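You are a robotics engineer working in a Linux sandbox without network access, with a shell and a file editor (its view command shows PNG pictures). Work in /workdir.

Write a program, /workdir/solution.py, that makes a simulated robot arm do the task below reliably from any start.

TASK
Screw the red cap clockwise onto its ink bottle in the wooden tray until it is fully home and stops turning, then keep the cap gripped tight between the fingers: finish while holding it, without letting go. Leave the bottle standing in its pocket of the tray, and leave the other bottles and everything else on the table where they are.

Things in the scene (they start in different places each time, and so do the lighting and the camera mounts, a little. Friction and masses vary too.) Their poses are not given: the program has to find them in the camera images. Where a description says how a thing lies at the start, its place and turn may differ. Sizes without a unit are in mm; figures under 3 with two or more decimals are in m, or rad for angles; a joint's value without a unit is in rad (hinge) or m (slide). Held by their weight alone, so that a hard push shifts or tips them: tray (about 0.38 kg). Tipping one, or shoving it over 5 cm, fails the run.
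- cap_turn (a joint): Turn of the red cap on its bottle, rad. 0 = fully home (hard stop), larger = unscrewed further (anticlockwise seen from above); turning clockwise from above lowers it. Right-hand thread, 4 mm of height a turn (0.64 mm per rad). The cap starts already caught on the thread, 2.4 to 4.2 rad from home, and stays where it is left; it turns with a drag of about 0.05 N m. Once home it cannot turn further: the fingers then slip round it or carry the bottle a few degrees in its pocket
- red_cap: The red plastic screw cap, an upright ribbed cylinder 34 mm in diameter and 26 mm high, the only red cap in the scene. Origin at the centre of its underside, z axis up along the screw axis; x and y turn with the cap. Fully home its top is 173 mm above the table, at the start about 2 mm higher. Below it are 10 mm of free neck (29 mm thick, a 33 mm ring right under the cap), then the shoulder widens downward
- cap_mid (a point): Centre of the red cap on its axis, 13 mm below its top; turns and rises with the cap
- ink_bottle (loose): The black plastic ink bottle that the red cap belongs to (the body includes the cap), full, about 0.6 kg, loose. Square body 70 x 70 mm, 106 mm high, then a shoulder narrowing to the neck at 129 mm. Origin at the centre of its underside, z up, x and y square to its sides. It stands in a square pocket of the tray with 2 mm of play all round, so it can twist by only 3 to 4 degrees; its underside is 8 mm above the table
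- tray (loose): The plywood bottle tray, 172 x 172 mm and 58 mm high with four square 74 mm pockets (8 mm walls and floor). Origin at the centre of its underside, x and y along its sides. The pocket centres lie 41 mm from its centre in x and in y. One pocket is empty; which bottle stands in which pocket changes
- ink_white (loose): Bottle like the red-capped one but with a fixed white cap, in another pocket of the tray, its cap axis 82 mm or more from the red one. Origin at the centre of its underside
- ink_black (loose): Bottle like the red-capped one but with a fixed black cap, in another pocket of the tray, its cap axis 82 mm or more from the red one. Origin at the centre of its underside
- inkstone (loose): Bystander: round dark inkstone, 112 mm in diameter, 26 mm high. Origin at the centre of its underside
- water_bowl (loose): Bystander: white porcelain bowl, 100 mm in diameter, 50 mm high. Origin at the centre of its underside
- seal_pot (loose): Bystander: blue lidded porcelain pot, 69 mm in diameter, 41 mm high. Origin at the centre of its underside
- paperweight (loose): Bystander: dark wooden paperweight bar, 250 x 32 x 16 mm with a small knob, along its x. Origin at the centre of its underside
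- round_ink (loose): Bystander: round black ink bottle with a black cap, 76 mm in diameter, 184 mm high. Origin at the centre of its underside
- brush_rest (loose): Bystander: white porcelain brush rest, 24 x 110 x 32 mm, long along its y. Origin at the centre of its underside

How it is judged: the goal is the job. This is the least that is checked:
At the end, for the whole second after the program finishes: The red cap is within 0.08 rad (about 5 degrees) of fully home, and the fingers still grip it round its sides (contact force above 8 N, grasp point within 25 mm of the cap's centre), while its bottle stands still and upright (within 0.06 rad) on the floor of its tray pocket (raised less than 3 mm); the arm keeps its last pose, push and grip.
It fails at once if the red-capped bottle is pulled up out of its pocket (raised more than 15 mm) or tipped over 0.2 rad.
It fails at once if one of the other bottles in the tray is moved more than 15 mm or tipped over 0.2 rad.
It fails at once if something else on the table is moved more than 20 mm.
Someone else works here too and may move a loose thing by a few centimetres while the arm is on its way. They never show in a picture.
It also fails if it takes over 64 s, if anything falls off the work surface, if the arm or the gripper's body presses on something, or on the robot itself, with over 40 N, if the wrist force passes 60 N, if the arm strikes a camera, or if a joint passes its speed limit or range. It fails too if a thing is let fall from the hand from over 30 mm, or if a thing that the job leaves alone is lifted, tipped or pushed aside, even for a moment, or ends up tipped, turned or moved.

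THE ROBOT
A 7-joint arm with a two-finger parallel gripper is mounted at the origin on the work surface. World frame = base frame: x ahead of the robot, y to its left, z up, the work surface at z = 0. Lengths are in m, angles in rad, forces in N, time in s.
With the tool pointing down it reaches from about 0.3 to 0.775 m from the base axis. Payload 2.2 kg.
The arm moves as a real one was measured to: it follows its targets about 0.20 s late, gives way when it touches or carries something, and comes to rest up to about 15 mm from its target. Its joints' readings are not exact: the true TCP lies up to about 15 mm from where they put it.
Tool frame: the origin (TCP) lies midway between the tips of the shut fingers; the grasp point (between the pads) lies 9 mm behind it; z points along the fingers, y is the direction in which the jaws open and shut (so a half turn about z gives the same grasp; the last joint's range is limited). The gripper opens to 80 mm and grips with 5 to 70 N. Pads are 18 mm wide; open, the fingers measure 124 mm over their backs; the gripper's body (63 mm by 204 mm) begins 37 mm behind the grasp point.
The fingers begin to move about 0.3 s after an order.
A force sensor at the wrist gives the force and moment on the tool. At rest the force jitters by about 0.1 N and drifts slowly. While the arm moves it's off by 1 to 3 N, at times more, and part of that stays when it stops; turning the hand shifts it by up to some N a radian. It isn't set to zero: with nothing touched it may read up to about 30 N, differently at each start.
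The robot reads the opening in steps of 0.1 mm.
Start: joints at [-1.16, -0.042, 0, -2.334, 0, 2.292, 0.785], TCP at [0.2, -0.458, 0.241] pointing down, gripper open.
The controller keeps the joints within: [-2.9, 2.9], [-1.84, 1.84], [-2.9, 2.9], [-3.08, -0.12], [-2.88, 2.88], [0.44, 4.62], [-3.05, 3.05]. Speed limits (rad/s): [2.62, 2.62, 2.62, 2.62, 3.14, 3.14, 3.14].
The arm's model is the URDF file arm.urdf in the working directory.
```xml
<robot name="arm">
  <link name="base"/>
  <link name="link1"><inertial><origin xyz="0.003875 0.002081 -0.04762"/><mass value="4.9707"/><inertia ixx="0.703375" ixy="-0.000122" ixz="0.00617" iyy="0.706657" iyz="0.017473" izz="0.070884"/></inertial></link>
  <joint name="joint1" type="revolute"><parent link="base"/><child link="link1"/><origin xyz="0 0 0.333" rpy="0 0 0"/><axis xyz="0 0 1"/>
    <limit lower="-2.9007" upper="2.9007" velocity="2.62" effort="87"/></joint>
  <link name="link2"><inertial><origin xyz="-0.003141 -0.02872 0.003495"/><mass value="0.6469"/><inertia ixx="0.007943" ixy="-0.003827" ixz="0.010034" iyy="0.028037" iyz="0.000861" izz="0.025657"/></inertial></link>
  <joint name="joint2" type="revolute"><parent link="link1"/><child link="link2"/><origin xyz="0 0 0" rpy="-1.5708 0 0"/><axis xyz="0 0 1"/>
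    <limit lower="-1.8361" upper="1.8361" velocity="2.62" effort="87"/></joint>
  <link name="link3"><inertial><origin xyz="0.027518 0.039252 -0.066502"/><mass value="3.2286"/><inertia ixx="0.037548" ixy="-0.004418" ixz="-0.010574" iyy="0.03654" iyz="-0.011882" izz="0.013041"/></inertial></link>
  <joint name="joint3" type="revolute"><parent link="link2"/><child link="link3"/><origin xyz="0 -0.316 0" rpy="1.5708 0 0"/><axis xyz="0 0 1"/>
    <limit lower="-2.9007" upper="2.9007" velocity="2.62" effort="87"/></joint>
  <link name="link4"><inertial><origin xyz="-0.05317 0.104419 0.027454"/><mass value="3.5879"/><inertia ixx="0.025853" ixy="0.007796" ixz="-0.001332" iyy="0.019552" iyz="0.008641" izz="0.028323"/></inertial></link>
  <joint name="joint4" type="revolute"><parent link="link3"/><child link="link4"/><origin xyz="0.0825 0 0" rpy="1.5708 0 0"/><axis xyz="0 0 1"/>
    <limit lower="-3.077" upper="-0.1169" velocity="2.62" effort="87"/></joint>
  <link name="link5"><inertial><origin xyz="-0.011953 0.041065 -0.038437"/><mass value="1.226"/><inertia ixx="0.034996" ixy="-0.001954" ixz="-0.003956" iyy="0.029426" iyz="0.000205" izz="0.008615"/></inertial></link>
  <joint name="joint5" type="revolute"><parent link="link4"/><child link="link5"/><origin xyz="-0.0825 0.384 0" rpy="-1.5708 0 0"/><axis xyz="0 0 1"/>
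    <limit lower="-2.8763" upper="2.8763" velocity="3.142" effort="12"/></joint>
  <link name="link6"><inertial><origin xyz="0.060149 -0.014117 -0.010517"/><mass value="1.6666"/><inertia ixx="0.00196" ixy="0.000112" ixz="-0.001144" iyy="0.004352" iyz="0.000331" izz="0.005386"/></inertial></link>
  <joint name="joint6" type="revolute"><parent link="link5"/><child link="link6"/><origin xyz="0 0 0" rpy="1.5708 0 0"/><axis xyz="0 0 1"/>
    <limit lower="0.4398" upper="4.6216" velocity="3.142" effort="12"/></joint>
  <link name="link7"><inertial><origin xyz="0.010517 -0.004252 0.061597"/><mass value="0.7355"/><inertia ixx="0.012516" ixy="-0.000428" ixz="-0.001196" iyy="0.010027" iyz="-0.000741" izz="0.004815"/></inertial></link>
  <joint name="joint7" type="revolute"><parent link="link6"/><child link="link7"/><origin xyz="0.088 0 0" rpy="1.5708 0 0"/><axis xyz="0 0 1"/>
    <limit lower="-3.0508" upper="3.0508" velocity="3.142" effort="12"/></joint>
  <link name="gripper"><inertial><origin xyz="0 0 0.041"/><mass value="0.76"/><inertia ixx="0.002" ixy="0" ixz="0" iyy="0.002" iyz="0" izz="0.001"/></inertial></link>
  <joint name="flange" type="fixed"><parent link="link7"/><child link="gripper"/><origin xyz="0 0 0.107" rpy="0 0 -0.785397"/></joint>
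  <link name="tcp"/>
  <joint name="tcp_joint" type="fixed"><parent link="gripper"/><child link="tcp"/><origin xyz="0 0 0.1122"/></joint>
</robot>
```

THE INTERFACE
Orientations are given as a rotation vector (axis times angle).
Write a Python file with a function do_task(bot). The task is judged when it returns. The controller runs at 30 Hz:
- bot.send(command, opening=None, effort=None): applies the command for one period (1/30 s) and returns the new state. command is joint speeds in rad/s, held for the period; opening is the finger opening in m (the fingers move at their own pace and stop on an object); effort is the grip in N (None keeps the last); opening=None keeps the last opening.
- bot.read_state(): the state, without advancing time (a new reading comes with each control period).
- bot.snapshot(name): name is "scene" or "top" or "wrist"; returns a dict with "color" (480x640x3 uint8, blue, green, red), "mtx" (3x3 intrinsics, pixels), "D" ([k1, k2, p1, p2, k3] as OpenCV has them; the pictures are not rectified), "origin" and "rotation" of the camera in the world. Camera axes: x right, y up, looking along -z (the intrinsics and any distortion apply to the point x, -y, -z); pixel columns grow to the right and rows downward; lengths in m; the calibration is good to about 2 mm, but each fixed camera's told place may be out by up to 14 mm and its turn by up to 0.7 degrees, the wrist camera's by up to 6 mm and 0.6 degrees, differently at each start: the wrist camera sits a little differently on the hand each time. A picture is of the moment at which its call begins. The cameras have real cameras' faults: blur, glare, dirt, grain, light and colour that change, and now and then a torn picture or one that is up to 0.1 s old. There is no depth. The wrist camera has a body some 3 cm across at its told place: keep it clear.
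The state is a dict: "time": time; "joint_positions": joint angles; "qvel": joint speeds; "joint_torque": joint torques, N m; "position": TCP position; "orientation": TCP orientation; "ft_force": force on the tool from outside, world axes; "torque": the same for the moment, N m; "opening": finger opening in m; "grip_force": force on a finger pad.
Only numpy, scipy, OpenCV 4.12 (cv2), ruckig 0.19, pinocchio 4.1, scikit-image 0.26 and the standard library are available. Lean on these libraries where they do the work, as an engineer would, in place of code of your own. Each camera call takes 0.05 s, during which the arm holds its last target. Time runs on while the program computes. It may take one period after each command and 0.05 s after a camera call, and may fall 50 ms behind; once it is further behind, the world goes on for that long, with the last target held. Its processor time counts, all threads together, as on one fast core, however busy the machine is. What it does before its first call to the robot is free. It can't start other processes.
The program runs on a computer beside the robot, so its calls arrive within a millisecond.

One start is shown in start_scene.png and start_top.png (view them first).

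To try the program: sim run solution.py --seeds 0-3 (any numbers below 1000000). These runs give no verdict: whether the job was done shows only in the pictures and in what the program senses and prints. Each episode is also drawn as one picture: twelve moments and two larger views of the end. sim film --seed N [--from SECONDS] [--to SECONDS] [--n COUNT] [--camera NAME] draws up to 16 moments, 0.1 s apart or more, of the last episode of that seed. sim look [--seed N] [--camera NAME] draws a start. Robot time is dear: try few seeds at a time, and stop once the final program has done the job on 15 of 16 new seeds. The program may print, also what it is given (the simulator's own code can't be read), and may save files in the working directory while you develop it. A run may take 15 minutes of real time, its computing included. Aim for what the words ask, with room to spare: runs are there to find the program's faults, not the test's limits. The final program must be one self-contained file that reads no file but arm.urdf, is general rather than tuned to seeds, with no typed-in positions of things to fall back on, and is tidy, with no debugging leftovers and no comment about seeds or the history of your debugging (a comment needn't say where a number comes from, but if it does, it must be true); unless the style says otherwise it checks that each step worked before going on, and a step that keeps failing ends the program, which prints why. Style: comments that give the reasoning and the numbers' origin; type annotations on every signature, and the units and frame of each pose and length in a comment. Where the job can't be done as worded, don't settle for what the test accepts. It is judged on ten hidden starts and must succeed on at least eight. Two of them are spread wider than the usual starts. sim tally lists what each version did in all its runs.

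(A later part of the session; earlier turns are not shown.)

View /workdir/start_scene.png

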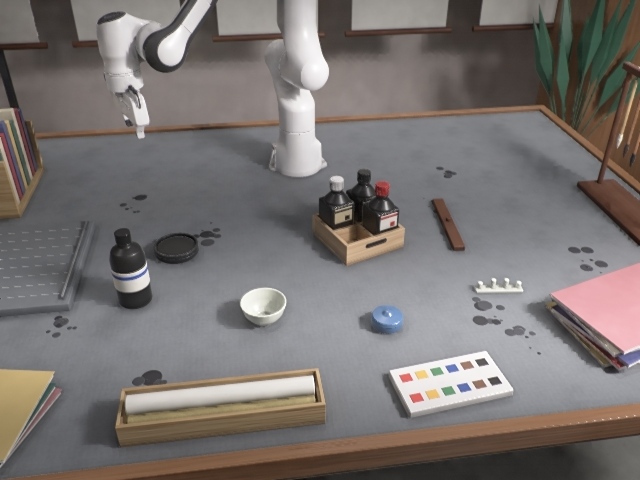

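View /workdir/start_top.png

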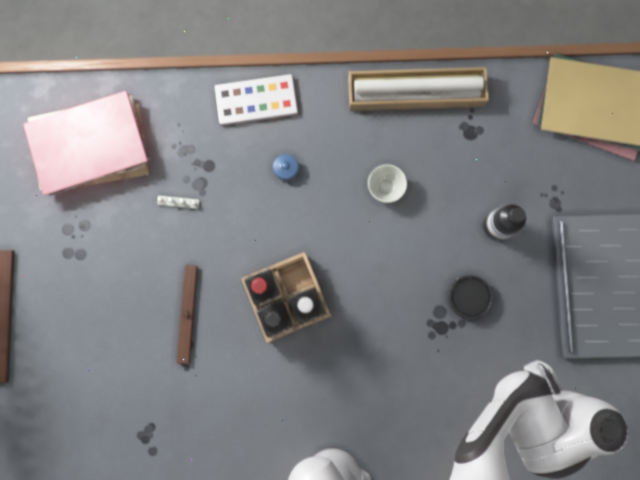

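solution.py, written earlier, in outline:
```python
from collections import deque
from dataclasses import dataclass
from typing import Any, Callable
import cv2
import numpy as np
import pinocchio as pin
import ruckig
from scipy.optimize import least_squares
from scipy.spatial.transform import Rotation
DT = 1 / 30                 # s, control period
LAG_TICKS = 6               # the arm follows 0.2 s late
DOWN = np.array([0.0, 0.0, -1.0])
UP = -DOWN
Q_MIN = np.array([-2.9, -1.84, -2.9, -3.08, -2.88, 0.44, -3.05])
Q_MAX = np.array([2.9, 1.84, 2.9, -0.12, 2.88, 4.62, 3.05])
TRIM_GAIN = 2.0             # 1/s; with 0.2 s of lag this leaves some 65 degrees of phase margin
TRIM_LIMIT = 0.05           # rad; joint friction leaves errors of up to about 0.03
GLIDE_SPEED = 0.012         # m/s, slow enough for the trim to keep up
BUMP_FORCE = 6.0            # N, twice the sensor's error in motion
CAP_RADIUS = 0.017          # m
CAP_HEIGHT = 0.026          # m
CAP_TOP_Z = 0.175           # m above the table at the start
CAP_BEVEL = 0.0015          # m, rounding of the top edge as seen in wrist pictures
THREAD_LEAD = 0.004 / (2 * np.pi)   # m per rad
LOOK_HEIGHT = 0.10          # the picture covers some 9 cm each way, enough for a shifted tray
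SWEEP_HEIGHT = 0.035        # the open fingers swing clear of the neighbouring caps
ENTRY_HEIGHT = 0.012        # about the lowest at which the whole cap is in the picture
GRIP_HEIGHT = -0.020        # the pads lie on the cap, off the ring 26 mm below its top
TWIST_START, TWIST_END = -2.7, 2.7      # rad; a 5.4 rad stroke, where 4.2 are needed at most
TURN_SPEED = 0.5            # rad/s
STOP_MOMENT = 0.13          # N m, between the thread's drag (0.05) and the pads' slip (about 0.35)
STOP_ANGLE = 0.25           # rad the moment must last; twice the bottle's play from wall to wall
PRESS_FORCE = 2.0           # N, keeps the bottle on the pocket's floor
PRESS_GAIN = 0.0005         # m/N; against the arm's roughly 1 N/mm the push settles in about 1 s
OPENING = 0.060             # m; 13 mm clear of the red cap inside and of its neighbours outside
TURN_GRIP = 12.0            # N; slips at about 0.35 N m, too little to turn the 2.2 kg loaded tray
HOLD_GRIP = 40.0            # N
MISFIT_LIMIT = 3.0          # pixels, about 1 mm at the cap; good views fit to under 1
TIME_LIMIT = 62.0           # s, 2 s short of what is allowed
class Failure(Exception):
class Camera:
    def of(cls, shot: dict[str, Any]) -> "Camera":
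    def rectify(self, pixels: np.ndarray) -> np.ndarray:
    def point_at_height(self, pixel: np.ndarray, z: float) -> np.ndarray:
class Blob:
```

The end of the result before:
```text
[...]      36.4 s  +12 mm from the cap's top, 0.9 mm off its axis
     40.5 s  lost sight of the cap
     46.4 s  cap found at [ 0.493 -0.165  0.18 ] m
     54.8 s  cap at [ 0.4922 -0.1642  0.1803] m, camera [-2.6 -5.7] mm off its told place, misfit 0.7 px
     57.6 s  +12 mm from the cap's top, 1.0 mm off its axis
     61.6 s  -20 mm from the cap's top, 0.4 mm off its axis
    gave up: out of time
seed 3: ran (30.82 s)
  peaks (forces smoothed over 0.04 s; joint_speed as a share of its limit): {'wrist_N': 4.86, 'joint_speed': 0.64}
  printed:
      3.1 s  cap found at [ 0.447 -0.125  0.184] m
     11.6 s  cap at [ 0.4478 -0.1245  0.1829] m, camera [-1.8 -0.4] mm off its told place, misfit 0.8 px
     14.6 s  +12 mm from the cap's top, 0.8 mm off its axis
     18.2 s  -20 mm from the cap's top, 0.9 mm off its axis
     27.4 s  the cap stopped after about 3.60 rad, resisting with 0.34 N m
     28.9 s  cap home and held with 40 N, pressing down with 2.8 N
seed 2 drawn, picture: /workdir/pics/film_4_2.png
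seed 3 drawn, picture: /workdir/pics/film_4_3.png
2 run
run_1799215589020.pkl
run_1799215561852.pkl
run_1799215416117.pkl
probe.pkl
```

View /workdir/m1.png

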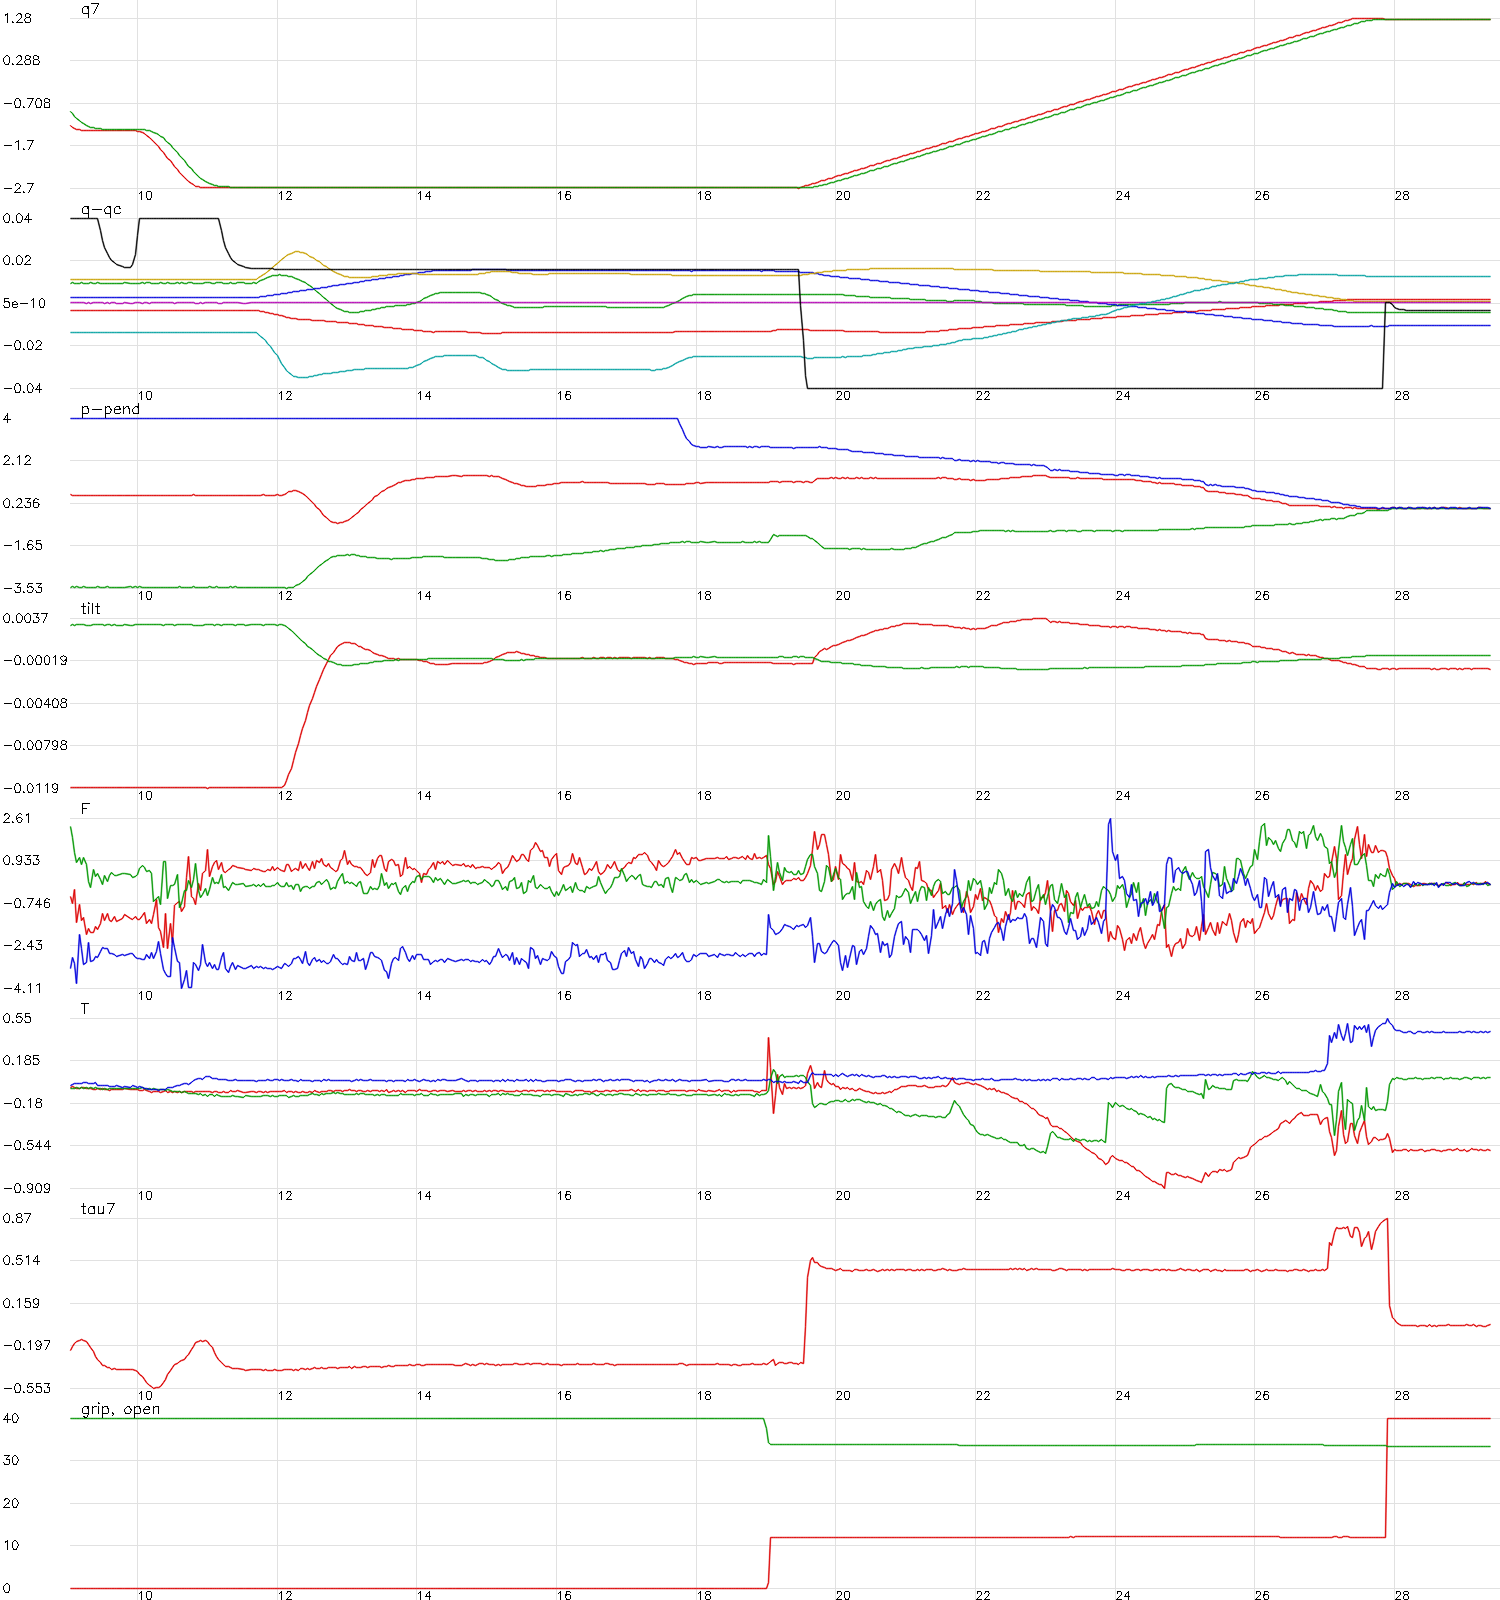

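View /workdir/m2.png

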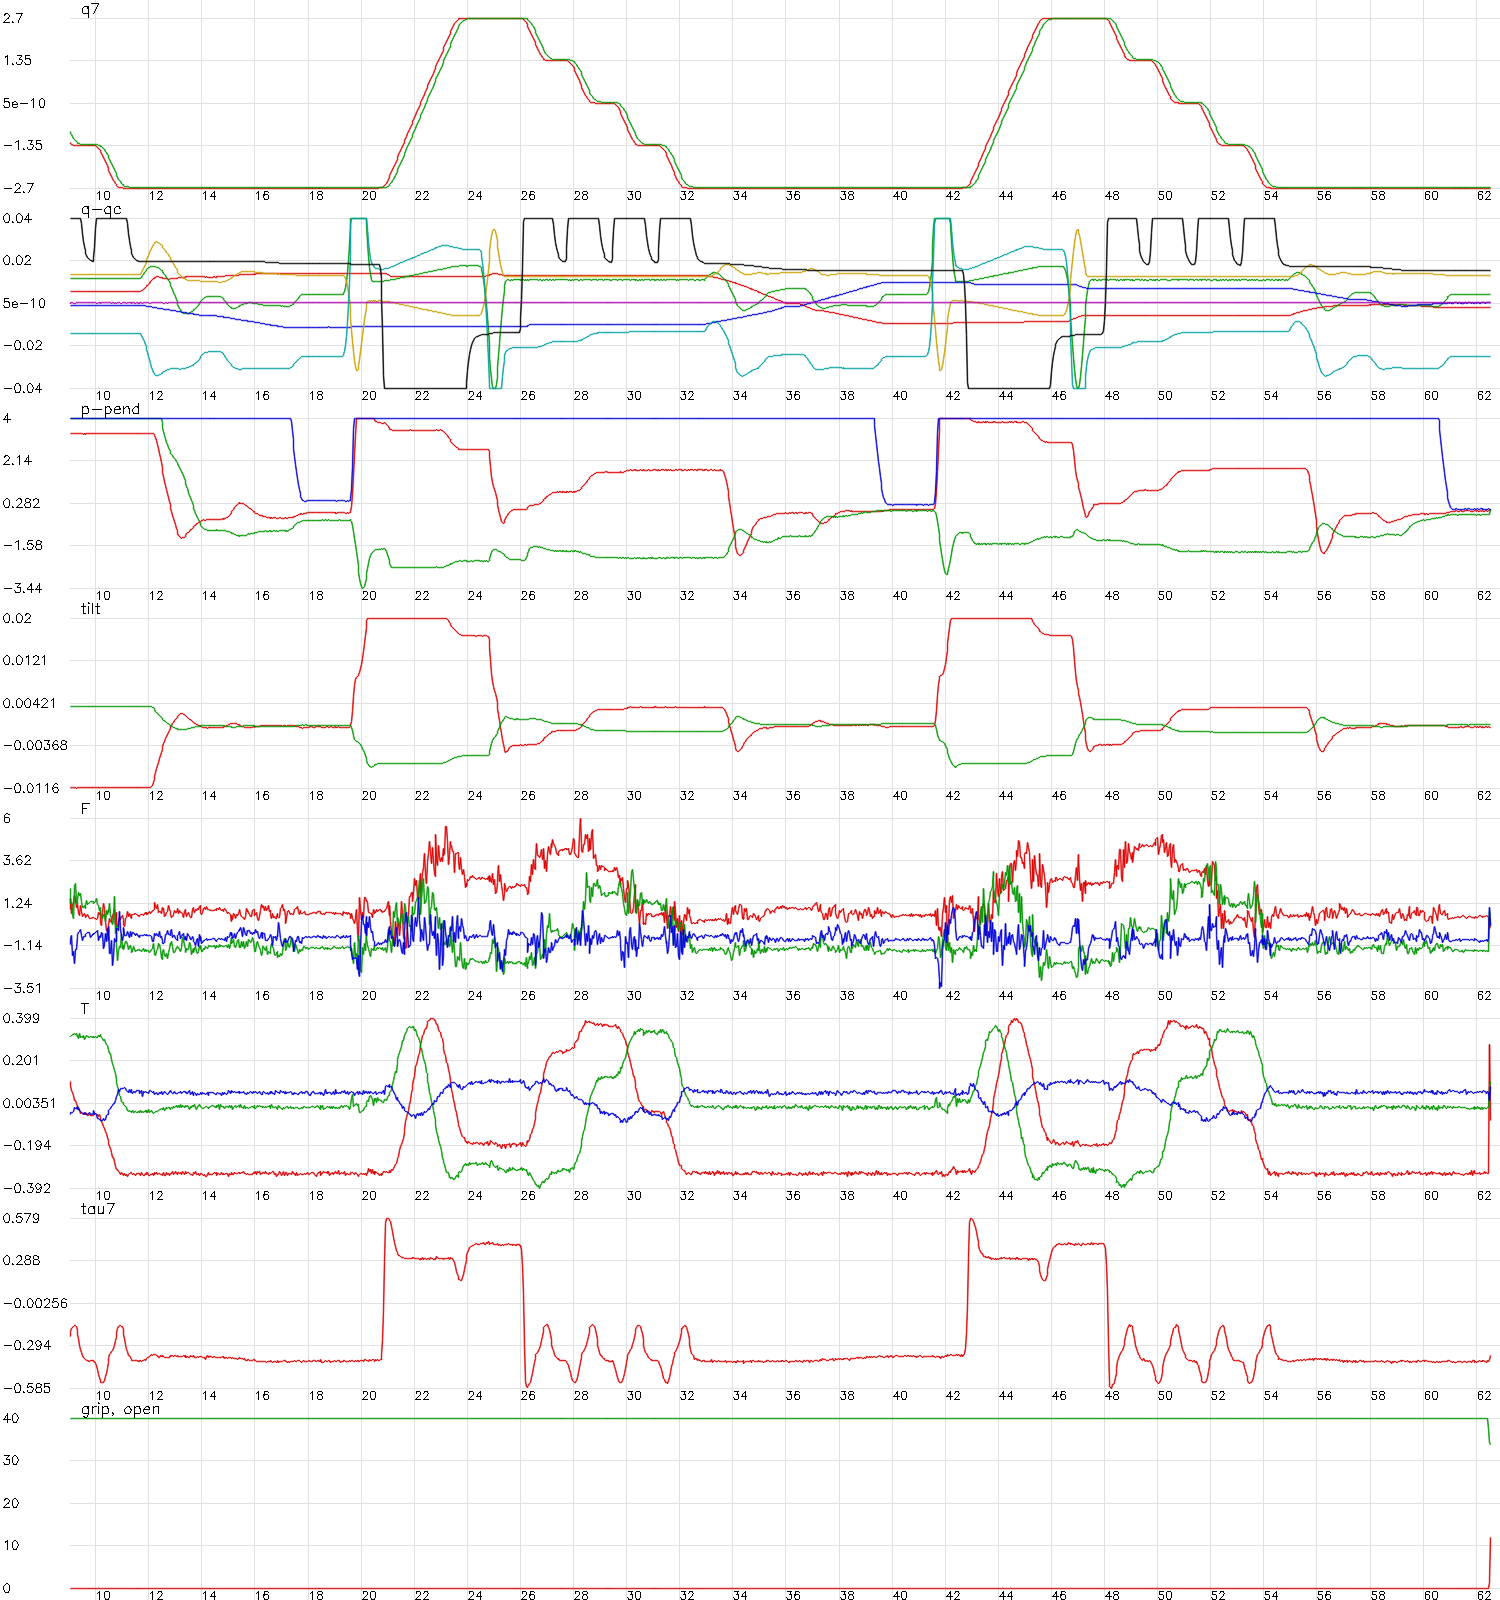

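```bash
cd /workdir; cat > dev/a5.py <<'E'
import pickle,sys,glob; sys.path.insert(0,'.')
from solution import *
import solution
np.set_printoptions(precision=2,suppress=True,linewidth=160)
runs=[];ims=[]
for f in sorted(glob.glob('logs/run_*')):
    L,S=pickle.load(open(f,'rb'))
    W=[(st,im) for n,_,st,im in S if n=='wrist' and st['grip_force']<1 and st['time']<19.3]
    c=W[-1][0]['position']+[0,0,.02]
    V=[view_of(im,c) for st,im in W]
    sw=[v for v,(st,im) in zip(V,W) if 4<st['time']<12.1]
    cap,m,e=calibrate(sw,c); runs.append((V,cap,m))
    v=V[-1]; c2=locate(v,m,cap[2]); print(f,cap*1000,m*1000,(c2-cap)*1000,v.typical_misfit(c2,m),(locate(v,m,None)-cap)*1000)
    o=W[-1][1]['color'].copy(); K=v.camera.mtx; px=lambda p:(p*K[0,0]+K[:2,2]+.5).astype(int)
    ax=v.camera.axes; org=v.camera.origin+m[0]*ax[:,0]+m[1]*np.cross(DOWN,ax[:,0])
    for p in px(cap_outline(c2,org,ax)): cv2.circle(o,tuple(p),0,(255,255,0))
    for p in px(v.edge): cv2.circle(o,tuple(p),1,(0,255,0))
    ims.append(cv2.resize(o[280:,200:440],None,fx=2.6,fy=2.6))
cv2.imwrite('m1.png',np.hstack(ims))
def rims(r,rt,b,h,rb): solution.CAP_RIMS=np.vstack([np.column_stack([a*unit_circle(48),np.full(48,-d)]) for a,d in((rt,0),(r,b),(rb,h))])
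for free in (0,1):
  def f(x):
    rims(x[0],x[1],x[2],x[3] if free else .026,x[4]); return np.concatenate([v.misfit(x[5+5*i:8+5*i],x[8+5*i:10+5*i]) for i,(V,_,_) in enumerate(runs) for v in V])
  r=least_squares(f,np.r_[.017,.0155,.0015,.026,.017,np.concatenate([np.r_[c,m] for _,c,m in runs])],loss='soft_l1',x_scale=.001); print(r.x*1000,np.median(np.abs(r.fun)))
  f(r.x)
  for i,(V,_,_) in enumerate(runs):
    for v in V[::2]:
        c=locate(v,r.x[8+5*i:10+5*i],None); print('  ',i,(c-r.x[5+5*i:8+5*i])*1000,round(v.typical_misfit(c,r.x[8+5*i:10+5*i]),2))
E
python3 dev/a5.py
```

View /workdir/m1.png

```text
logs/run_1799215416117.pkl [406.4  222.54 181.68] [ 2.27 -3.09] [-1.27  0.81  0.  ] 1.6483716767391623 [-2.72 -0.67  3.38]
logs/run_1799215561852.pkl [ 447.82 -124.49  182.94] [-1.82 -0.39] [-0.39  1.76  0.  ] 2.012516105175798 [-3.26  1.39  5.03]
Traceback (most recent call last):
  File "/workdir/dev/a5.py", line 13, in <module>
    v=V[-1]; c2=locate(v,m,cap[2]); print(f,cap*1000,m*1000,(c2-cap)*1000,v.typical_misfit(c2,m),(locate(v,m,None)-cap)*1000)
                ~~~~~~^^^^^^^^^^^^
  File "/workdir/solution.py", line 258, in locate
    return np.append(robust_fit(lambda xy: view.misfit(np.append(xy, z), mount), view.guess[:2]), z)
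                                                                                 ^^^^^^^^^^
AttributeError: 'NoneType' object has no attribute 'guess'
```

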